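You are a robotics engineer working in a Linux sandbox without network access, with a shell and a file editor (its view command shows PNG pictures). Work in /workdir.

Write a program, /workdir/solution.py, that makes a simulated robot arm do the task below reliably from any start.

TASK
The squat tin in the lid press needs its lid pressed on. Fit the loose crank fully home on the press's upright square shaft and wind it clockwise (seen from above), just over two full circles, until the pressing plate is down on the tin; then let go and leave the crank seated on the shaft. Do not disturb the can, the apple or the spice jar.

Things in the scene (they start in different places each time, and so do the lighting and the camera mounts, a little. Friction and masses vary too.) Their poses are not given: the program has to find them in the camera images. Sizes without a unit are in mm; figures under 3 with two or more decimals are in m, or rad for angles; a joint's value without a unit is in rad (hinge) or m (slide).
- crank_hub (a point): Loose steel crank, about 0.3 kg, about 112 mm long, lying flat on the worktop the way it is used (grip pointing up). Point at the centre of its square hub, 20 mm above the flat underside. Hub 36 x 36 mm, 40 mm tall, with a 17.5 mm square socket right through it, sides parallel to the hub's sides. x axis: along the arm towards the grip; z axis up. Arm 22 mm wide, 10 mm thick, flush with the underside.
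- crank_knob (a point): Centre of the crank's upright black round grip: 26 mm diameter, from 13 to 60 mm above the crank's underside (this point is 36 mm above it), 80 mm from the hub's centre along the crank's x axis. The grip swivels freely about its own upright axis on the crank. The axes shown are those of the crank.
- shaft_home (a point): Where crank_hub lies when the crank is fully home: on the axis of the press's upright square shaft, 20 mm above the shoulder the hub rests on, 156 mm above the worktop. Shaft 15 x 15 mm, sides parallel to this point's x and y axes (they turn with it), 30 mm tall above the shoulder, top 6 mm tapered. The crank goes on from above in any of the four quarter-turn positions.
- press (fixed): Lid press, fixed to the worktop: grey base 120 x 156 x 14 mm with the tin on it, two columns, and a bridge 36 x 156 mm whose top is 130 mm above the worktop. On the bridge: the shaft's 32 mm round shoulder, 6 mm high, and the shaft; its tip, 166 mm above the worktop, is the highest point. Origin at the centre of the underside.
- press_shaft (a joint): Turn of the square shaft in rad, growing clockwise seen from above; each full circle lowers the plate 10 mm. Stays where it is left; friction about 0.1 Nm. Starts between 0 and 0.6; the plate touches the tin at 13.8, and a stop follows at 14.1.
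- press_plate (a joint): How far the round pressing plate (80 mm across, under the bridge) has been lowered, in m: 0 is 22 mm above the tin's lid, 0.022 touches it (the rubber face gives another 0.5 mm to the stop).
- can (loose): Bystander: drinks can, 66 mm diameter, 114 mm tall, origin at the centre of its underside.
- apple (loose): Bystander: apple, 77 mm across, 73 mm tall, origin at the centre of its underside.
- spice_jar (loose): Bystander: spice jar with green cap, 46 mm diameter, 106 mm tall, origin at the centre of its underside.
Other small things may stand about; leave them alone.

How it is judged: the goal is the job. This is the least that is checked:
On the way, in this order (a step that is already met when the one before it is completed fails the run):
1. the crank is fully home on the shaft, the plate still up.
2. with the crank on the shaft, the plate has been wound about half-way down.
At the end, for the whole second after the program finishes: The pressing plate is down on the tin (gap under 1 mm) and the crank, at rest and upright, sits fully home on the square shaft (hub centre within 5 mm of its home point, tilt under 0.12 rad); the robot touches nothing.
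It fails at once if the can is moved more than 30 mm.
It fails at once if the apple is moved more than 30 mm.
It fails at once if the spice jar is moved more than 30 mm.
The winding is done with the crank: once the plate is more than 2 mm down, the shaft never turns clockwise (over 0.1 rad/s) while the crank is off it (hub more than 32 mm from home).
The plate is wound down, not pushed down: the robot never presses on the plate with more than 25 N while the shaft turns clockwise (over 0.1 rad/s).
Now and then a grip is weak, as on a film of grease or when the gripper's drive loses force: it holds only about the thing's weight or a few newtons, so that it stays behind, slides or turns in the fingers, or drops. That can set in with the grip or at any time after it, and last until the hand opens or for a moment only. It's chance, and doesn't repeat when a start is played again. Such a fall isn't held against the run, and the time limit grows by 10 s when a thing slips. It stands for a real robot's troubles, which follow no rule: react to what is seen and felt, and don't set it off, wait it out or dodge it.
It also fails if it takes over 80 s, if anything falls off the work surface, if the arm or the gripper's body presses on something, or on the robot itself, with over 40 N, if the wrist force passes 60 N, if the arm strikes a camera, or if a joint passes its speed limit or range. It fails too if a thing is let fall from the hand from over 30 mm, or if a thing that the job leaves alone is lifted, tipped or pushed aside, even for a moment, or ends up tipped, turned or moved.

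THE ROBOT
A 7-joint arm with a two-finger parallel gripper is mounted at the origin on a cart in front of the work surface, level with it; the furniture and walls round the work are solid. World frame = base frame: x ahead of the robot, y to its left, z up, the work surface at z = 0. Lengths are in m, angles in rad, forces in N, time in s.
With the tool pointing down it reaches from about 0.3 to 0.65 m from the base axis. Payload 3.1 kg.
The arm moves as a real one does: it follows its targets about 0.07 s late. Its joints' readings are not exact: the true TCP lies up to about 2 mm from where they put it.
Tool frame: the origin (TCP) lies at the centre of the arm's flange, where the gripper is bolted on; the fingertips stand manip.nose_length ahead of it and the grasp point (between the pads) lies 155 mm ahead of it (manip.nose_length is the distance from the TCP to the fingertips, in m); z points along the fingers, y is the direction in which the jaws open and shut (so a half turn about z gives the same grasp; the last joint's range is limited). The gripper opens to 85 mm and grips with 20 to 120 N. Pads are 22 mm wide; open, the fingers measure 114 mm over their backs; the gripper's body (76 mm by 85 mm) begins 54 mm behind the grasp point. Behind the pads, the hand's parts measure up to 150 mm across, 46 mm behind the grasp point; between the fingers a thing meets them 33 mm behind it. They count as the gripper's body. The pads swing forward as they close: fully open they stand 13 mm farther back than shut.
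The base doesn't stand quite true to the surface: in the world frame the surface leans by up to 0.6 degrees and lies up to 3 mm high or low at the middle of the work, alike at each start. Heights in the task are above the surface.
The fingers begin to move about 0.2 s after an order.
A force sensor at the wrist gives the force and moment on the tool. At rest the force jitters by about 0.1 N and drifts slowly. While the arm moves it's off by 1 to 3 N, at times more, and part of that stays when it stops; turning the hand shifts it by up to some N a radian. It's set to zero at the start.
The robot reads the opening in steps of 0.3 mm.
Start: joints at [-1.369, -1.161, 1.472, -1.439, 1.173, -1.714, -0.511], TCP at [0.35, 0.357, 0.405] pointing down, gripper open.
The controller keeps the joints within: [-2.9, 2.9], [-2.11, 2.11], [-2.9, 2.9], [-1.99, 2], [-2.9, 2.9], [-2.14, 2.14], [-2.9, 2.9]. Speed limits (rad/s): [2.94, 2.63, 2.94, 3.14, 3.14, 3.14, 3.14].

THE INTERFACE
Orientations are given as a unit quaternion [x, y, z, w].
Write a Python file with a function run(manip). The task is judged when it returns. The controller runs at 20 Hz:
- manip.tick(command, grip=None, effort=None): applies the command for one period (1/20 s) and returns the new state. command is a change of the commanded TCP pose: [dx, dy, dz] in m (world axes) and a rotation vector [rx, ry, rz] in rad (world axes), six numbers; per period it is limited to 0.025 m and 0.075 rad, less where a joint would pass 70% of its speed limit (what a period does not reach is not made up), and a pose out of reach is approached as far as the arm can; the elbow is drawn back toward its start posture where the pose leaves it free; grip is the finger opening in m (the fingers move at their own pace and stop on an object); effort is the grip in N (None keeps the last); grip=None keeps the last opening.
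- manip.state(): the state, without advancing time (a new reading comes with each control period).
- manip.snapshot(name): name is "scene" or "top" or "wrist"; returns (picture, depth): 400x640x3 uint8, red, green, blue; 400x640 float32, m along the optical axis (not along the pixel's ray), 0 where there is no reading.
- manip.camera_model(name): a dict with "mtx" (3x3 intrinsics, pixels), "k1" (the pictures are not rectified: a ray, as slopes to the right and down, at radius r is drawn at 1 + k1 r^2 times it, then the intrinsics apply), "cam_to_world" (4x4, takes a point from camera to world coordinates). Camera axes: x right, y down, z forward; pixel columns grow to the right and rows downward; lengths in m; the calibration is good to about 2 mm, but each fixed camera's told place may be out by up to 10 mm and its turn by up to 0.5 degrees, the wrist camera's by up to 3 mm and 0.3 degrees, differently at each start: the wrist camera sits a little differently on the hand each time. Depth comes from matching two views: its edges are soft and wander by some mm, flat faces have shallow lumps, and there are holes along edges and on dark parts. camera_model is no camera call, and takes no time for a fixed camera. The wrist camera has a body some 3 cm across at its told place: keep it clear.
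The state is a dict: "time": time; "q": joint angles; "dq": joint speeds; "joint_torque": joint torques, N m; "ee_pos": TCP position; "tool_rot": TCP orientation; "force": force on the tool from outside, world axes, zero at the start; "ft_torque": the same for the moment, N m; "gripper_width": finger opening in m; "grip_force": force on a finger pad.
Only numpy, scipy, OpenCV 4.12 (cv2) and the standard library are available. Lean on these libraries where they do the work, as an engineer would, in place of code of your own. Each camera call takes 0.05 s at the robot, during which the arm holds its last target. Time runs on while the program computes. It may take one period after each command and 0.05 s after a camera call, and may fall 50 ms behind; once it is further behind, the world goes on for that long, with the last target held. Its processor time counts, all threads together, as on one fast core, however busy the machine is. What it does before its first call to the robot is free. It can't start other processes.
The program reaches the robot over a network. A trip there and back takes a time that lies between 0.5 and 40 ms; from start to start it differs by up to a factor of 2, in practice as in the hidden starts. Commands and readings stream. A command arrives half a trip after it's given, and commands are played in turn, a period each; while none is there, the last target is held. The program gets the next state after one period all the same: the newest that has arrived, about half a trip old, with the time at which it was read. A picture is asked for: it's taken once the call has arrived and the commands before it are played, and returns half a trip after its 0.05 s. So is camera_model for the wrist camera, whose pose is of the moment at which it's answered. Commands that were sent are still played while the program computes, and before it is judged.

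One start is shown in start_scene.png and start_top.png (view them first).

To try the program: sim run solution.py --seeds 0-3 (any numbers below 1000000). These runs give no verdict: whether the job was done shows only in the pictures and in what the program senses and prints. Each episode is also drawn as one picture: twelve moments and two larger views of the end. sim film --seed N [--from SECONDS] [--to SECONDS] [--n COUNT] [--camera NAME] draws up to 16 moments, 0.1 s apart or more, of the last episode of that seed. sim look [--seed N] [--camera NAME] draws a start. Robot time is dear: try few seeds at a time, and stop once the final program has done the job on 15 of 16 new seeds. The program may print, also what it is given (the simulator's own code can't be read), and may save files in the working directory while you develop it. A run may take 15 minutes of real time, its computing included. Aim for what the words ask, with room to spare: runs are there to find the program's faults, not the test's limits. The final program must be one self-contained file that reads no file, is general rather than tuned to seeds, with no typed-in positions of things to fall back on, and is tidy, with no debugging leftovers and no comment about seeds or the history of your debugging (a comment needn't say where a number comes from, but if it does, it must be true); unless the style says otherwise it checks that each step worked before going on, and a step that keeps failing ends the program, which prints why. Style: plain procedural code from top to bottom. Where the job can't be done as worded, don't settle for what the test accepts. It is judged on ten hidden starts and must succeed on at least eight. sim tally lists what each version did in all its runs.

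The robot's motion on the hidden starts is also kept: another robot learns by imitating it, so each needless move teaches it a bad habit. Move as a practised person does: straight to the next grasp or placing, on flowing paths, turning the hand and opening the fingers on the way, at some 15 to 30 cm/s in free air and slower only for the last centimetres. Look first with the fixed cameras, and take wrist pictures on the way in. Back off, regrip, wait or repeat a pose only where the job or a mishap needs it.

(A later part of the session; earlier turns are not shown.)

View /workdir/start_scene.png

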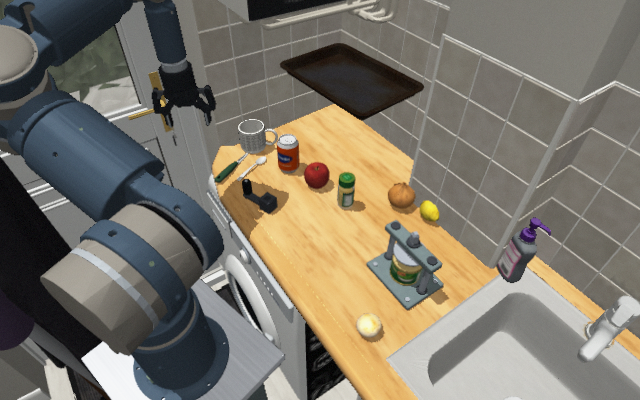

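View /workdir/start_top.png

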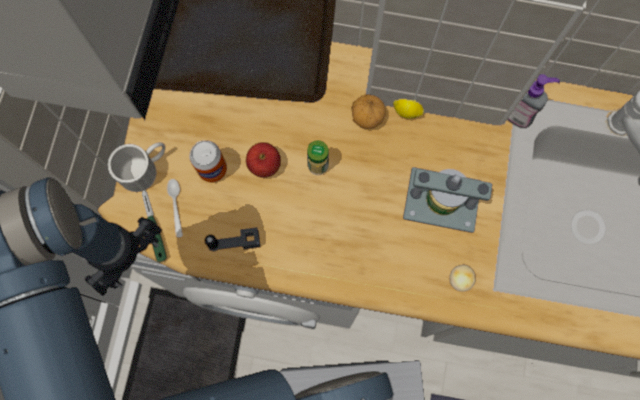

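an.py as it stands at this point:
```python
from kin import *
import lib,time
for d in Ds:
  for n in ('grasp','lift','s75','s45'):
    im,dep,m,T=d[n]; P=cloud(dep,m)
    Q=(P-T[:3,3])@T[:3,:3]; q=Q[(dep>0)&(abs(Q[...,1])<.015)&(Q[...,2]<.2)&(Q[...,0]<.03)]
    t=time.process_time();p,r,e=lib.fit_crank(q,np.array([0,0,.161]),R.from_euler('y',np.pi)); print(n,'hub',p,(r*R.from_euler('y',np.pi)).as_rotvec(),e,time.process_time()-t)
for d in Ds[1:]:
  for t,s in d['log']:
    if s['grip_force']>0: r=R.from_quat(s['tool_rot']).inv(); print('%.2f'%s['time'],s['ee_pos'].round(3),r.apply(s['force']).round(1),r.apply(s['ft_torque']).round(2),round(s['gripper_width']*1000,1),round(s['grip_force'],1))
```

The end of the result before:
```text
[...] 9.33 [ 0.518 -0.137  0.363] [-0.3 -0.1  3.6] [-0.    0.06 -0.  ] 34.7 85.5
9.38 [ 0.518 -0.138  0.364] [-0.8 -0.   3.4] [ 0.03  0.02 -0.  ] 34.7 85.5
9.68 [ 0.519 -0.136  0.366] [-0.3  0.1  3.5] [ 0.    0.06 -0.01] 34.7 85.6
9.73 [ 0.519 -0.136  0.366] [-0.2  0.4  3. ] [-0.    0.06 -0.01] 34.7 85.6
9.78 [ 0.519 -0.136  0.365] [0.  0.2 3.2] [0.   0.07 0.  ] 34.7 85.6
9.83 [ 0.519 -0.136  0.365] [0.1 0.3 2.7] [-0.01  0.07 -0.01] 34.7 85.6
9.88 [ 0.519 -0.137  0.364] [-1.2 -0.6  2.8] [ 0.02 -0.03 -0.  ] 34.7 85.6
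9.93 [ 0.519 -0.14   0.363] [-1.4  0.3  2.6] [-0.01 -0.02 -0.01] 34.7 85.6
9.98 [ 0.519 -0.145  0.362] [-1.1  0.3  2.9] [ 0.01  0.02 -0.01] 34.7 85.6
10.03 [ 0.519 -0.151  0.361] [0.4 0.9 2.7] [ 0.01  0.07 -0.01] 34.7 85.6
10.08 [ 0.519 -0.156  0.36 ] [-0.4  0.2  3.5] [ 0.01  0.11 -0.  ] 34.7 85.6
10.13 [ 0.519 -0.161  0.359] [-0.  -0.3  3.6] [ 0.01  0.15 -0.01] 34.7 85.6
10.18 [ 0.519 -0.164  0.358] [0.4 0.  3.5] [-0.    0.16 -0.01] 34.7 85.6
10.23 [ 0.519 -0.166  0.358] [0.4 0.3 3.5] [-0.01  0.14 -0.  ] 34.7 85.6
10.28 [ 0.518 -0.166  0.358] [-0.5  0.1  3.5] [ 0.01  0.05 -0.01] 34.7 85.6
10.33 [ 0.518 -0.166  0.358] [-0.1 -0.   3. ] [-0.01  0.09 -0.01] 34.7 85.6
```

```bash
cd /workdir; cat > solution.py <<'E'
"""Fit the loose crank on the lid press's square shaft and wind the plate down on the tin.

A hand pose is six numbers: the grasp point x, y, z, the heading of the tool's x axis (the
side of the wrist camera), and the hand's lean as a rotation vector about world x and y.
"""
import cv2
import numpy as np
from scipy import ndimage
from scipy.optimize import least_squares
from scipy.spatial.transform import Rotation as Rot

# The robot.
DT = 0.05
GRASP_DEPTH = 0.155
JOINT_AXES = np.array([[0, 0, 1], [0, 1, 0], [0, 0, 1], [0, -1, 0],
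                       [0, 0, 1], [0, -1, 0], [0, 0, 1.0]])
LINKS = np.array([[0, 0.0998, 0.3195], [0, 0, 0], [0, -0.0873, 0.3834], [0, 0, 0],
                  [0, -0.0638, 0.3223], [0, 0, 0.1933], [0, 0, 0]])
JOINT_RANGE = np.array([2.9, 2.11, 2.9, 1.99, 2.9, 2.14, 2.9])
HOUSING_OFFSET, HOUSING_HALF, HOUSING_RADIUS = 0.06, 0.085, 0.046  # drum along joint 6's axis
WANTED_ROOM, LEAST_ROOM = 0.02, 0.003
EASY_REACH = 0.44
FAST, SLOW, TURN_RATE = 0.28, 0.09, 1.3
OPEN = 0.054
LIGHT_GRIP, FIRM_GRIP = 20, 60

# The crank (in the frame of the hub's centre) and the press.
HUB_WIDTH, HUB_HALF_HEIGHT, KNOB_WIDTH, THROW = 0.036, 0.020, 0.026, 0.080
HUB_GRASP = np.array([0, 0, 0.0115])
KNOB_GRASP = np.array([THROW, 0, 0.024])
BRIDGE_TOP, SHAFT_TIP, SHAFT_LENGTH, SHAFT_WIDTH = 0.130, 0.166, 0.030, 0.015
TOUCH_ANGLE, STOP_ANGLE, MEAN_START_ANGLE = 13.8, 14.1, 0.3
BACKLASH = np.arcsin(0.0175 / SHAFT_WIDTH / np.sqrt(2)) - np.pi / 4

UP = np.array([0, 0, 1.0])
QUARTER = np.pi / 2
TRIES = 4


# ---------------------------------------------------------------- geometry

def nearest(angle, reference, period=2 * np.pi):
    """The angle, give or take whole periods, that lies closest to the reference."""
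    return angle + period * np.round((reference - angle) / period)


def along(angle):
    return np.array([np.cos(angle), np.sin(angle), 0])


def heading_of(rot):
    x, y, _ = rot.apply([1, 0, 0])
    return np.arctan2(y, x)


def tilt_of(rot):
    return np.arccos(np.clip(rot.apply(UP)[2], -1, 1))


def shifted(pose, offset):
    return pose + np.r_[offset, 0, 0, 0]


def rotation_of(pose):
    """Tool rotation of a hand pose, or of an array of them."""
    lean = Rot.from_rotvec(pose[..., 4:] @ np.eye(2, 3))
    return lean * Rot.from_rotvec(pose[..., 3:4] * UP) * Rot.from_rotvec([np.pi, 0, 0])


def pose_of(point, rot, near_heading):
    lean = Rot.align_vectors([-rot.apply(UP)], [UP])[0]
    return np.r_[point, nearest(heading_of(lean.inv() * rot), near_heading), lean.as_rotvec()[:2]]


def box_distance(points, centre, half):
    excess = np.abs(points - centre) - half
    return np.linalg.norm(np.maximum(excess, 0), axis=-1) + np.minimum(excess.max(-1), 0)


def crank_distance(points):
    """Signed distance to the crank's surface, for points in its own frame."""
    hub = np.maximum(box_distance(points, 0, [HUB_WIDTH / 2, HUB_WIDTH / 2, HUB_HALF_HEIGHT]),
                     -box_distance(points[:, :2], 0, 0.00875))
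    lever = box_distance(points, [0.055, 0, -0.015], [0.037, 0.011, 0.005])
    about_knob = np.c_[np.hypot(points[:, 0] - THROW, points[:, 1]), points[:, 2]]
    knob = box_distance(about_knob, [0, 0.0165], [KNOB_WIDTH / 2, 0.0235])
    return np.minimum(np.minimum(hub, lever), knob)


# ---------------------------------------------------------------- room for the arm

def arm_postures(arm, poses):
    """Joint angles, wrist centres and joint 6 axes at the poses, elbow near its start posture."""
    goal = rotation_of(poses)
    goal_tcp = poses[:, :3] - goal.apply(GRASP_DEPTH * UP)
    goal = goal * Rot.from_rotvec(np.pi * UP)
    start = arm["start_pose"]
    swing = np.arctan2(goal_tcp[:, 1], goal_tcp[:, 0]) - np.arctan2(start[1], start[0])
    q = np.tile(arm["start_q"], (len(poses), 1))
    q[:, 0] += swing
    q[:, 6] += swing - (poses[:, 3] - start[3])
    for _ in range(7):
        frame, point, axes, origins = np.eye(3), np.zeros_like(goal_tcp), [], []
        for angle, axis, link in zip(q.T, JOINT_AXES, LINKS):
            frame = frame @ Rot.from_rotvec(np.outer(angle, axis)).as_matrix()
            axes.append(frame @ axis)
            origins.append(point)
            point = point + frame @ link
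        jacobian = np.dstack([np.cross(axes, point - origins), axes]).transpose(1, 2, 0)
        error = np.c_[goal_tcp - point, (goal * Rot.from_matrix(frame).inv()).as_rotvec()]
        pull = 0.4 * (arm["start_q"] - q)[..., None]
        gram = jacobian @ jacobian.mT + 1e-5 * np.eye(6)
        change = pull + jacobian.mT @ np.linalg.solve(gram, error[..., None] - jacobian @ pull)
        q += np.clip(change[..., 0], -0.5, 0.5)
    return q, origins[5], axes[5]


def room_at(arm, poses):
    """Room to spare at each pose: wrist housing to furniture, and joints to their limits."""
    q, wrist, axis = arm_postures(arm, poses)
    centre = wrist - HOUSING_OFFSET * axis
    top = centre[:, 2] + HOUSING_HALF * np.abs(axis[:, 2]) + HOUSING_RADIUS
    ux, uy = (axis[:, :2] / np.linalg.norm(axis[:, :2], axis=1, keepdims=True)).T
    x, y, underside = arm["furniture"].T[..., None]
    dx, dy = x - centre[:, 0], y - centre[:, 1]
    length = np.abs(dx * ux + dy * uy) - HOUSING_HALF
    width = np.abs(dx * uy - dy * ux) - HOUSING_RADIUS
    beside = np.where((length > 0) & (width > 0), np.hypot(length, width), np.maximum(length, width))
    gap = np.maximum(beside, underside - top).min(0, initial=1)
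    return np.minimum(gap, 0.3 * (JOINT_RANGE - np.abs(q)).min(1))


def first_with_room(arm, options, wanted=WANTED_ROOM):
    """Index of the first set of poses with the wanted room, else of the roomiest, else None."""
    options = np.array(options)
    room = room_at(arm, options.reshape(-1, 6)).reshape(len(options), -1).min(1)
    best = int(np.argmax(np.minimum(room, wanted)))
    return best if room[best] > LEAST_ROOM else None


def clear_route(arm, start, goal):
    """Waypoints to the goal, bowed toward the base no more than the furniture demands."""
    s = np.linspace(0, 1, 13)[1:, None]
    line = start + s * (goal - start)
    routes = [line - 4 * s * (1 - s) * [bow, 0, 0, 0, 0, 0] for bow in np.arange(0, 0.09, 0.01)]
    best = first_with_room(arm, routes)
    if best is None:
        raise RuntimeError("the arm has no clear route past the furniture")
    return [(pose, FAST) for pose in routes[best]]


# ---------------------------------------------------------------- moving

def connect(manip):
    """Everything that is kept about the robot while the program runs."""
    state = manip.state()
    rot = Rot.from_quat(state["tool_rot"])
    pose = pose_of(state["ee_pos"] + rot.apply(GRASP_DEPTH * UP), rot, 0)
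    cameras = {name: manip.camera_model(name) for name in ("top", "scene", "wrist")}
    mount = np.linalg.inv(tool_to_world(state)) @ cameras["wrist"]["cam_to_world"]
    return {"manip": manip, "state": state, "pose": pose, "start_pose": pose,
            "start_q": state["q"], "cameras": cameras, "mount": mount}


def tool_to_world(state):
    matrix = np.eye(4)
    matrix[:3] = np.c_[Rot.from_quat(state["tool_rot"]).as_matrix(), state["ee_pos"]]
    return matrix


def hand_now(arm):
    """Measured grasp point and tool rotation."""
    rot = Rot.from_quat(arm["state"]["tool_rot"])
    return arm["state"]["ee_pos"] + rot.apply(GRASP_DEPTH * UP), rot


def step(arm, pose, grip=None, effort=None):
    """Command a hand pose for one control period."""
    old, new = rotation_of(arm["pose"]), rotation_of(pose)
    travel = (pose - arm["pose"])[:3] - GRASP_DEPTH * (new.apply(UP) - old.apply(UP))
    arm["state"] = arm["manip"].tick(np.r_[travel, (new * old.inv()).as_rotvec()], grip, effort)
    arm["pose"] = pose


def holds(arm, width):
    return abs(arm["state"]["gripper_width"] - width) < 0.005


def move(arm, legs, grip=None, effort=None, held=None, blend=0.45):
    """Flow through (pose, speed) legs. Stops and returns False if the held width is lost."""
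    poses = np.array([arm["pose"]] + [pose for pose, _ in legs])
    change = np.diff(poses, axis=0)
    spans = np.max([np.linalg.norm(change[:, :3], axis=1) / [speed for _, speed in legs],
                    np.linalg.norm(change[:, 3:] * [1, 2, 2], axis=1) / TURN_RATE], axis=0)
    times = np.r_[0, np.cumsum(spans + 1e-6)]
    window = np.hanning(round(blend / DT) + 2)[1:-1]
    ticks = DT * np.arange(2 - len(window), np.ceil(times[-1] / DT) + len(window))
    path = np.transpose([np.convolve(np.interp(ticks, times, column), window / window.sum(), "valid")
                         for column in poses.T])
    for pose in path:
        rate = pose - arm["pose"]
        step(arm, pose, grip, effort)
        if held and not holds(arm, held):
            for share in (0.75, 0.5, 0.25, 0):
                step(arm, arm["pose"] + share * rate)
            return False
    return True


def close_on(arm, width):
    """Close lightly, so the pads' forward swing does not press the thing on its support."""
    for _ in range(20):
        step(arm, arm["pose"], 0, LIGHT_GRIP)
        if holds(arm, width) and arm["state"]["grip_force"] > 0.6 * LIGHT_GRIP:
            return True
    return False


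def let_go(arm):
    for _ in range(20):
        step(arm, arm["pose"], OPEN)
        if arm["state"]["gripper_width"] > HUB_WIDTH + 0.003:
            return
    raise RuntimeError("the fingers do not open")


# ---------------------------------------------------------------- seeing

def look(arm, name):
    """World point of each pixel of a depth picture, NaN where there is no reading."""
    if name == "wrist":
        for _ in range(2):
            step(arm, arm["pose"])
    _, depth = arm["manip"].snapshot(name)
    arm["state"] = arm["manip"].state()
    model = arm["cameras"][name]
    place = tool_to_world(arm["state"]) @ arm["mount"] if name == "wrist" else model["cam_to_world"]
    if "rays" not in model:
        pixels = np.indices(depth.shape, np.float32)[::-1].reshape(2, -1).T.copy()
        slopes = cv2.undistortPoints(pixels, model["mtx"], np.array([model["k1"], 0, 0, 0]))
        model["rays"] = np.dstack([slopes.reshape(*depth.shape, 2), np.ones_like(depth)])
    return cv2.transform(model["rays"] * np.where(depth > 0, depth, np.nan)[..., None], place[:3])


def levelled(cloud):
    """The cloud with z measured from the worktop as this camera sees it."""
    points = cloud[::6, ::6].reshape(-1, 3)
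    points = points[(np.abs(points[:, 2]) < 0.025) & (np.abs(np.hypot(*points[:, :2].T) - 0.52) < 0.22)]
    design = np.c_[points[:, :2], np.ones(len(points))]
    plane = np.array([0, 0, np.median(points[:, 2])])
    for band in (0.01, 0.005, 0.003):
        near = np.abs(design @ plane - points[:, 2]) < band
        plane = np.linalg.lstsq(design[near], points[near, 2], rcond=None)[0]
    return cv2.transform(cloud, np.vstack([np.eye(2, 4), [-plane[0], -plane[1], 1, -plane[2]]]))


def blobs(cloud, mask, least):
    labels, _ = ndimage.label(mask, np.ones((3, 3)))
    found = [cloud[box][labels[box] == i + 1] for i, box in enumerate(ndimage.find_objects(labels))]
    return [points for points in found if len(points) >= least]


def outline(points):
    """Centre, short side, long side and heading of the short side of the points' rectangle."""
    centre, (a, b), degrees = cv2.minAreaRect(points[:, :2].astype(np.float32))
    return np.array(centre), min(a, b), max(a, b), np.radians(degrees) + (QUARTER if a > b else 0)


def find_furniture(arm, cloud):
    """Tall and hanging things ahead of the resting arm, as columns of (x, y, underside)."""
    x, z = cloud[..., 0], cloud[..., 2]
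    points = cloud[(z > 0.25) & (z < 0.6) & (x > arm["start_pose"][0] + 0.13) & (x < 0.76)]
    cell, corner = 0.008, np.array([0, -1, 0])
    index = np.round((points - corner) / cell).astype(int)
    keys, counts = np.unique(np.ravel_multi_index(index.T, (256,) * 3, "clip"), return_counts=True)
    keys = keys[counts >= 4]
    lowest = keys[np.unique(keys // 256, return_index=True)[1]]
    return np.transpose(np.unravel_index(lowest, (256,) * 3)) * cell + corner


def find_press(cloud):
    """The shaft's tip and the press's heading, from the outline of the bridge."""
    for points in blobs(cloud, np.abs(cloud[..., 2] - BRIDGE_TOP) < 0.012, 300):
        centre, width, length, heading = outline(points)
        if abs(length - 0.156) < 0.02 and abs(width - 0.04) < 0.02:
            return np.r_[centre, SHAFT_TIP], heading
    raise RuntimeError("the press is not to be seen")


def fit_crank(points, hub, rot, axes=np.eye(3), gates=(0.02, 0.005)):
    """Refine the crank's pose, turning it only about the given axes. None if it does not fit."""
    points = points[np.linalg.norm(points - hub, axis=1) < 0.13]
    points = points[::len(points) // 4000 + 1]
    for gate in gates:
        near = points[np.abs(crank_distance(rot.inv().apply(points - hub))) < gate]
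        if len(near) < 100:
            return None
        near = near[::len(near) // 600 + 1]
        fit = least_squares(
            lambda x: crank_distance((Rot.from_rotvec(x[3:] @ axes) * rot).inv().apply(near - hub - x[:3])),
            np.zeros(3 + len(axes)), x_scale=[0.01] * 3 + [0.2] * len(axes),
            loss="cauchy", f_scale=gate / 5, ftol=1e-3, max_nfev=20)
        hub, rot = hub + fit.x[:3], Rot.from_rotvec(fit.x[3:] @ axes) * rot
    distance = np.abs(crank_distance(rot.inv().apply(points - hub)))
    return (hub, rot) if np.mean(distance[distance < 0.01] < 0.003) > 0.7 else None


def refit_crank(cloud, hub, rot):
    """The pose of a crank that rests about where expected, leaving out what it rests on."""
    return fit_crank(cloud[cloud[..., 2] > hub[2] - HUB_HALF_HEIGHT + 0.006], hub, rot)


def find_crank(cloud):
    """An upright crank on the worktop: a hub-sized and a knob-sized lump, one throw apart."""
    lumps = [(points[:, :2].mean(0), np.percentile(points[:, 2], 90), outline(points)[1])
             for points in blobs(cloud, cloud[..., 2] > 0.027, 40)]
    pairs = [(np.linalg.norm([np.linalg.norm(knob - hub) - THROW, hub_top - 0.04, knob_top - 0.06,
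                              hub_width - HUB_WIDTH, knob_width - KNOB_WIDTH]), hub, knob - hub)
             for hub, hub_top, hub_width in lumps for knob, knob_top, knob_width in lumps]
    for misfit, hub, (dx, dy) in sorted(pairs, key=lambda pair: pair[0]):
        if misfit > 0.025:
            break
        crank = refit_crank(cloud, np.r_[hub, HUB_HALF_HEIGHT], Rot.from_rotvec(np.arctan2(dy, dx) * UP))
        if crank:
            return crank
    return None


def find_held_crank(arm, cloud, hub, rot):
    """The crank's pose about the grasp point, in tool axes. The pads let it turn only about y."""
    point, hand = hand_now(arm)
    points = (cloud[::2, ::2].reshape(-1, 3) - point) @ hand.as_matrix()
    between_pads = box_distance(points, [0, 0, 0.018], [0.032, 0.0155, 0.04]) < 0
    return fit_crank(points[between_pads], hub, rot, np.eye(3)[1:2], (0.03, 0.012, 0.004))


def find_shaft(cloud, tip):
    """The shaft's tip and the heading of one of its sides, or None."""
    near = np.hypot(cloud[..., 0] - tip[0], cloud[..., 1] - tip[1]) < 0.035
    for points in blobs(cloud, near & (np.abs(cloud[..., 2] - tip[2] + 0.006) < 0.014), 300):
        top = np.percentile(points[:, 2], 85)
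        centre, width, length, heading = outline(points[points[:, 2] > top - 0.012])
        if abs(width - SHAFT_WIDTH) < 0.003 and abs(length - SHAFT_WIDTH) < 0.003:
            return np.r_[centre, top], heading
    return None


# ---------------------------------------------------------------- picking the crank up

def choose_hub_grasp(arm, hub, rot, clutter):
    """The best quarter turn. Jaws along the lever keep the crank from pivoting under its weight."""
    options = []
    for turn in range(-4, 4):
        heading = nearest(heading_of(rot), 0) + turn * QUARTER
        pose = np.r_[hub + HUB_GRASP, heading, 0, 0]
        points = rotation_of(pose).inv().apply(clutter - pose[:3])
        gap = min(box_distance(points, [0, 0, depth], half).min(initial=1)
                  for depth, half in ((0, [0.012, 0.042, 0.018]), (-0.035, [0.015, 0.06, 0.015]),
                                      (-0.09, [0.03, 0.067, 0.035])))
        cost = abs(heading - arm["pose"][3]) + 2.5 * (turn % 2 == 0) + 1000 * max(0, 0.006 - gap)
        options.append((cost, pose))
    poses = [pose for _, pose in sorted(options, key=lambda option: option[0])]
    best = first_with_room(arm, poses, WANTED_ROOM / 2)
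    if best is None:
        raise RuntimeError("the crank lies where the arm cannot take it")
    return poses[best]


def above_grasp(arm, grasp):
    """A pose over the grasp, the wrist leaning back if something hangs overhead."""
    poses = [grasp + [0, 0, 0.075, 0, 0, -lean] for lean in np.arange(0, 0.4, 0.02)]
    best = first_with_room(arm, poses)
    if best is None:
        raise RuntimeError("there is no room for the arm above the crank")
    return poses[best]


def pick_up(arm, crank, clutter):
    """Grip the hub. Returns the crank's pose in the hand, or None."""
    grasp = choose_hub_grasp(arm, *crank, clutter)
    above = above_grasp(arm, grasp)
    move(arm, clear_route(arm, arm["pose"], above), OPEN)
    crank = refit_crank(look(arm, "wrist"), *crank)
    if not crank:
        return None
    hub, rot = crank
    grasp = np.r_[hub + HUB_GRASP, nearest(heading_of(rot), grasp[3], QUARTER), 0, 0]
    astride = shifted(np.r_[grasp[:4], above[4:]], 0.015 * UP)
    move(arm, [(astride, 0.2), (grasp, SLOW)], blend=0.35)
    if not close_on(arm, HUB_WIDTH):
        return None
    square = Rot.from_rotvec(nearest(grasp[3], heading_of(rot), QUARTER) * UP)
    return HUB_GRASP, rotation_of(grasp).inv() * square


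def carry(arm, tip, press_heading):
    """Bring the hub beside the shaft's tip, where the wrist camera sees both."""
    lifted = shifted(arm["pose"], 0.014 * UP)
    heading = nearest(press_heading - MEAN_START_ANGLE, np.clip(lifted[3] - 0.6, -2.2, 0), QUARTER)
    beside = np.r_[tip - 0.05 * along(heading) + HUB_GRASP + (HUB_HALF_HEIGHT + 0.02) * UP, heading, 0, 0]

    # Stay low until the wrist is out from under anything overhead, and be high before the bridge.
    open_spot = EASY_REACH * along(np.arctan2(lifted[1], lifted[0]) - 0.25) + lifted[2] * UP
    routes = []
    for share in np.linspace(0, 1, 9):
        out = shifted(lifted, share * (open_spot - lifted[:3]))
        run_up = np.clip(1 - 0.16 / np.linalg.norm(tip[:2] - out[:2]), 0, 0.5)
        high = out + run_up * (beside - out)
        high[2] = beside[2]
        routes.append(np.linspace(out, high, 8))
    best = first_with_room(arm, routes)
    if best is None:
        raise RuntimeError("there is no room to lift the crank")
    legs = [(lifted, SLOW), (routes[best][0], FAST), (routes[best][-1], FAST), (beside, FAST)]
    return move(arm, legs, effort=FIRM_GRIP, held=HUB_WIDTH)


# ---------------------------------------------------------------- fitting it

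def lower_onto_shaft(arm, seat):
    """Lower the hub toward the seated pose until it is borne. Returns the height left to go."""
    height = arm["pose"][2] - seat[2]
    trim = np.zeros(3)
    forces = []
    while height > -0.01 and holds(arm, HUB_WIDTH):
        error = hand_now(arm)[0] - seat[:3]
        if len(forces) < 5:
            forces.append(arm["state"]["force"])
        force = arm["state"]["force"] - np.median(forces, axis=0)
        if force[2] > (4 if error[2] < 0.003 else 10):
            step(arm, shifted(arm["pose"], 0.0015 * UP))
            break
        side = force * [1, 1, 0]
        if np.linalg.norm(side) > 2:
            give = np.clip(side * 4e-5, -4e-4, 4e-4)
            seat = shifted(seat, give)
        else:
            trim -= 0.2 * error * [1, 1, 0]
        if height > SHAFT_LENGTH - 0.008:
            speed = 0.008 if np.linalg.norm(error[:2]) > 0.0015 or force[2] > 3 else 0.03
        else:
            speed = np.clip(6 * (height - 0.001), 0.012, 0.06)
        height -= speed * DT
        step(arm, shifted(seat, trim + height * UP))
    return hand_now(arm)[0][2] - seat[2]


def fit_on_shaft(arm, in_hand, tip):
    """Put the held crank on the shaft. Returns the shaft's tip and the crank's heading, or None."""
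    beside = arm["pose"]
    for _ in range(TRIES):
        cloud = look(arm, "wrist")
        if not holds(arm, HUB_WIDTH):
            return None
        shaft, seen = find_shaft(cloud, tip), find_held_crank(arm, cloud, *in_hand)
        if not shaft or not seen:
            continue
        (tip, side), in_hand = shaft, seen
        home = tip + (HUB_HALF_HEIGHT - SHAFT_LENGTH) * UP
        hands = [Rot.from_rotvec((side + turn * QUARTER) * UP) * in_hand[1].inv() for turn in range(4)]
        seats = sorted((pose_of(home - hand.apply(in_hand[0]), hand, beside[3]) for hand in hands),
                       key=lambda pose: abs(pose[3] - beside[3]))
        best = first_with_room(arm, seats, WANTED_ROOM / 2)
        if best is None:
            raise RuntimeError("the arm has no room to fit the crank")
        seat = seats[best]
        if not move(arm, [(shifted(seat, (SHAFT_LENGTH + 0.01) * UP), 0.15)], held=HUB_WIDTH, blend=0.35):
            return None
        if lower_onto_shaft(arm, seat) < SHAFT_LENGTH - 0.012 or not holds(arm, HUB_WIDTH):
            return tip, heading_of(rotation_of(seat) * in_hand[1])
        print("The hub caught on the shaft; looking again.")
        raised = shifted(arm["pose"], 0.02 * UP)
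        if not move(arm, [(raised, SLOW), (beside, 0.15)], held=HUB_WIDTH):
            return None
    raise RuntimeError("the crank will not go on the shaft")


# ---------------------------------------------------------------- winding

def winding_attitude(arm, home):
    """Heading and lean that keep the wrist off the wall all round the knob's circle.

    The hand leans about its jaws' axis, so the pads still lie along the upright knob.
    """
    bearing = np.arctan2(home[1], home[0])
    headings = sorted(bearing + np.array([-0.4, 0, 0.4]), key=lambda h: abs(h - arm["pose"][3]))
    attitudes = [np.r_[heading, lean * along(heading - QUARTER)[:2]]
                 for lean in np.arange(0, 0.41, 0.05) for heading in headings]
    circle = [home + THROW * along(angle) + KNOB_GRASP[2] * UP for angle in np.arange(12) * np.pi / 6]
    best = first_with_room(arm, [[np.r_[point, attitude] for point in circle] for attitude in attitudes],
                           1.5 * WANTED_ROOM)
    if best is None:
        raise RuntimeError("the arm has no room to wind the crank")
    return attitudes[best]


def inspect_from_above(arm, home, heading, attitude):
    """Let go and rise over the knob. Returns the crank's pose if it sits home on the shaft."""
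    rot = Rot.from_rotvec(heading * UP)
    over = np.r_[home + rot.apply(KNOB_GRASP) + 0.05 * UP, attitude]
    let_go(arm)
    move(arm, [(shifted(arm["pose"], (over[2] - arm["pose"][2]) * UP), 0.2), (over, FAST)], blend=0.35)
    crank = refit_crank(look(arm, "wrist"), home, rot)
    return crank if crank and np.linalg.norm(crank[0] - home) < 0.006 else None


def wind(arm, heading, to_stop):
    """Lead the knob clockwise round the shaft, giving way to side loads, until the stop is felt.

    Returns the crank's heading at the end.
    """
    centre = shifted(arm["pose"], -THROW * along(heading))
    stop, rate = heading - to_stop, 0
    while heading > stop - 0.12 and holds(arm, KNOB_WIDTH):
        x, y, _ = hand_now(arm)[0] - centre[:3]
        reached = nearest(np.arctan2(y, x), heading)
        force = arm["state"]["force"] - arm["free_force"]
        drag = force @ along(reached + QUARTER)
        if drag > (7 if heading - stop < 0.3 else 25):
            break
        side = force - drag * along(reached + QUARTER)
        centre = shifted(centre, np.clip(5e-5 * (side - np.clip(side, -2, 2)), -0.001, 0.001))
        rate = min(rate + 4 * DT, 2.0, np.sqrt(0.25 ** 2 + 5 * max(heading - stop - 0.12, 0)))
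        heading -= rate * DT
        step(arm, shifted(centre, THROW * along(heading)))
    step(arm, shifted(centre, THROW * along(heading + 0.03)))
    return heading


def run(manip):
    arm = connect(manip)
    cloud = levelled(look(arm, "top"))
    arm["furniture"] = find_furniture(arm, cloud)
    tip, press_heading = find_press(cloud)
    crank = find_crank(cloud)
    points = cloud[::2, ::2][np.abs(cloud[::2, ::2, 2] - 0.1) < 0.08]
    points = points[np.linalg.norm(points - crank[0], axis=1) < 0.25]
    clutter = points[crank_distance(crank[1].inv().apply(points - crank[0])) > 0.02]
    in_hand = pick_up(arm, crank, clutter)
    assert carry(arm, tip, press_heading)
    tip, heading = fit_on_shaft(arm, in_hand, tip)
    home = tip + (HUB_HALF_HEIGHT - SHAFT_LENGTH) * UP
    start_angle = nearest(press_heading - heading, MEAN_START_ANGLE, QUARTER)
    zero = heading + start_angle - BACKLASH
    attitude = winding_attitude(arm, home)
    hub, rot = inspect_from_above(arm, home, heading, attitude)
    heading = nearest(heading_of(rot), heading)
    arm["free_force"] = arm["state"]["force"]
    move(arm, [(np.r_[hub + rot.apply(KNOB_GRASP), attitude], 0.15)], blend=0.35)
    close_on(arm, KNOB_WIDTH)
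    heading = wind(arm, heading, STOP_ANGLE - (zero - heading))
    hub, rot = inspect_from_above(arm, home, heading, attitude)
    print("start", start_angle, "cmd", zero - heading, "seen", zero - nearest(heading_of(rot), heading))
E
cat > devtail.py <<'E'

# ---- development instrumentation
import pickle as _pk, time as _tm
np.set_printoptions(precision=4,suppress=True,linewidth=200)
_D={'log':[],'looks':[],'ev':[]}; _A={}
def _f(x):
    if isinstance(x,Rot): return 'R(h%.3f t%.3f)'%(heading_of(x),tilt_of(x))
    if isinstance(x,tuple): return '('+', '.join(_f(i) for i in x)+')'
    if isinstance(x,float): return '%.4f'%x
    return str(x)
def _wrap(n):
    f=globals()[n]
    def g(*a,**k):
        _D['ev'].append((n,len(_D['log'])))
        r=f(*a,**k); print('%.2f'%_A['arm']['state']['time'],n,_f(r)); return r
    globals()[n]=g
for _n in 'find_press find_crank refit_crank find_held_crank find_shaft above_grasp close_on carry lower_onto_shaft winding_attitude wind set_down stand_up search_crank'.split():
    if _n in globals(): _wrap(_n)
_step,_look,_run,_fw=step,look,run,first_with_room
def step(arm,pose,grip=None,effort=None):
    if 'hook' in _A: grip=_A['hook'](arm,grip)
    _step(arm,pose,grip,effort); _D['log'].append((pose,arm['state']))
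def look(arm,name):
    _A['arm']=arm; c=_look(arm,name); _D['looks'].append((name,c,arm['state'])); return c
def first_with_room(arm,options,*a):
    i=_fw(arm,options,*a)
    print('    room',i,len(options),None if i is None else round(room_at(arm,np.array(options[i]).reshape(-1,6)).min(),3)); return i
def run(manip):
    try: _run(manip)
    finally:
        key='%04d'%(int(abs(_A['arm']['cameras']['top']['cam_to_world'][0,3])*1e7)%10000)
        Q=np.array([s['q'] for p,s in _D['log']]); print('key',key,'qmin',Q.min(0)[[0,3,5,6]])
        F=np.array([np.linalg.norm(s['force']) for p,s in _D['log']]); ev=_D['ev']+[('',len(F))]
        print('peakF',[(a[0],round(float(F[a[1]:b[1]].max()))) for a,b in zip(ev,ev[1:]) if b[1]>a[1]])
        _pk.dump(_D,open('data/r_%s.pkl'%key,'wb'))
E
cat > an.py <<'E'
import pickle,glob,time,numpy as np
from solution import *
np.set_printoptions(precision=3,suppress=True,linewidth=200)
class M:
    def __init__(s,d): s.d=d
    def state(s): return P0['state']
    def camera_model(s,n): return dict((s.d if n=='top' else P0)[n][2])
    def snapshot(s,n): return s.d[n][:2]
P0=pickle.load(open(sorted(glob.glob('data/p0*'))[0],'rb'))
if __name__=='__main__':
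 for f in sorted(glob.glob('data/p[01]*')):
    d=pickle.load(open(f,'rb')); t=time.process_time(); arm=connect(M(d)); c=levelled(look(arm,'top')); arm['furniture']=F=find_furniture(arm,c)
    p=find_press(c);k=find_crank(c); g=choose_hub_grasp(arm,*k,np.zeros((1,3))); a=above_grasp(arm,g); r=clear_route(arm,arm['pose'],a)
    print(len(F),p,k[0],g,a,room_at(arm,np.array([x for x,_ in r]+[g])),time.process_time()-t)
    print(F[(F[:,0]<.58)&(F[:,1]>.2)&(F[:,1]<.33)][:,2].min(), winding_attitude(arm,p[0]), above_grasp(arm,np.array([.48,.18,.03,0,0,0])))
E
python3 an.py
```

```text
865 (array([ 0.501, -0.144,  0.166]), np.float64(0.3978986041214812)) [0.44  0.167 0.018] [0.44  0.167 0.03  0.486 0.    0.   ] [ 0.44   0.167  0.105  0.486  0.    -0.14 ] [0.115 0.108 0.103 0.101 0.087 0.074 0.063 0.052 0.042 0.033 0.025 0.017 0.041] 0.10380046999999992
0.456 [ 0.12   0.018 -0.149] [ 0.48   0.18   0.105  0.     0.    -0.26 ]
863 (array([ 0.486, -0.251,  0.166]), np.float64(0.09081605685862859)) [0.444 0.095 0.021] [0.444 0.095 0.032 0.79  0.    0.   ] [0.444 0.095 0.107 0.79  0.    0.   ] [0.131 0.112 0.089 0.07  0.054 0.041 0.032 0.026 0.023 0.023 0.032 0.043 0.03 ] 0.08884019999999992
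0.47200000000000003 [-0.876 -0.115 -0.096] [ 0.48   0.18   0.105  0.     0.    -0.22 ]
883 (array([ 0.521, -0.209,  0.166]), np.float64(2.6560644981434764)) [0.438 0.152 0.019] [0.438 0.152 0.03  1.006 0.    0.   ] [ 0.438  0.152  0.105  1.006  0.    -0.1  ] [0.116 0.112 0.109 0.099 0.086 0.073 0.061 0.051 0.041 0.033 0.026 0.02  0.04 ] 0.07938650999999997
0.48 [ 0.019  0.004 -0.2  ] [ 0.48   0.18   0.105  0.     0.    -0.24 ]
812 (array([ 0.505, -0.234,  0.166]), np.float64(2.724843762509054)) [0.471 0.059 0.02 ] [0.471 0.059 0.032 0.056 0.    0.   ] [0.471 0.059 0.107 0.056 0.    0.   ] [0.125 0.12  0.102 0.086 0.073 0.063 0.045 0.024 0.022 0.04  0.055 0.054 0.047] 0.08061256000000006
0.47200000000000003 [-0.434 -0.063 -0.136] [ 0.48   0.18   0.105  0.     0.    -0.2  ]
885 (array([ 0.484, -0.273,  0.166]), np.float64(2.9743722361115)) [0.423 0.18  0.022] [ 0.423  0.18   0.034 -0.206  0.     0.   ] [ 0.423  0.18   0.109 -0.206  0.    -0.06 ] [0.115 0.106 0.101 0.098 0.094 0.086 0.076 0.066 0.058 0.047 0.033 0.02  0.036] 0.09339350999999985
0.464 [-0.914 -0.158 -0.122] [ 0.48   0.18   0.105  0.     0.    -0.24 ]
860 (array([ 0.5  , -0.144,  0.166]), np.float64(0.40754936727971036)) [0.439 0.166 0.018] [0.439 0.166 0.03  0.475 0.    0.   ] [ 0.439  0.166  0.105  0.475  0.    -0.12 ] [0.112 0.106 0.102 0.1   0.089 0.077 0.066 0.055 0.046 0.037 0.03  0.017 0.048] 0.08367746000000009
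0.48 [ 0.119  0.018 -0.149] [ 0.48   0.18   0.105  0.     0.    -0.26 ]
840 (array([ 0.516, -0.21 ,  0.166]), np.float64(2.6631040984319103)) [0.48  0.081 0.017] [0.48  0.081 0.029 0.029 0.    0.   ] [0.48  0.081 0.104 0.029 0.    0.   ] [0.134 0.107 0.084 0.064 0.049 0.038 0.031 0.029 0.02  0.023 0.033 0.039 0.047] 0.08835847000000019
0.47200000000000003 [ 0.014  0.002 -0.15 ] [ 0.48   0.18   0.105  0.     0.    -0.2  ]
```

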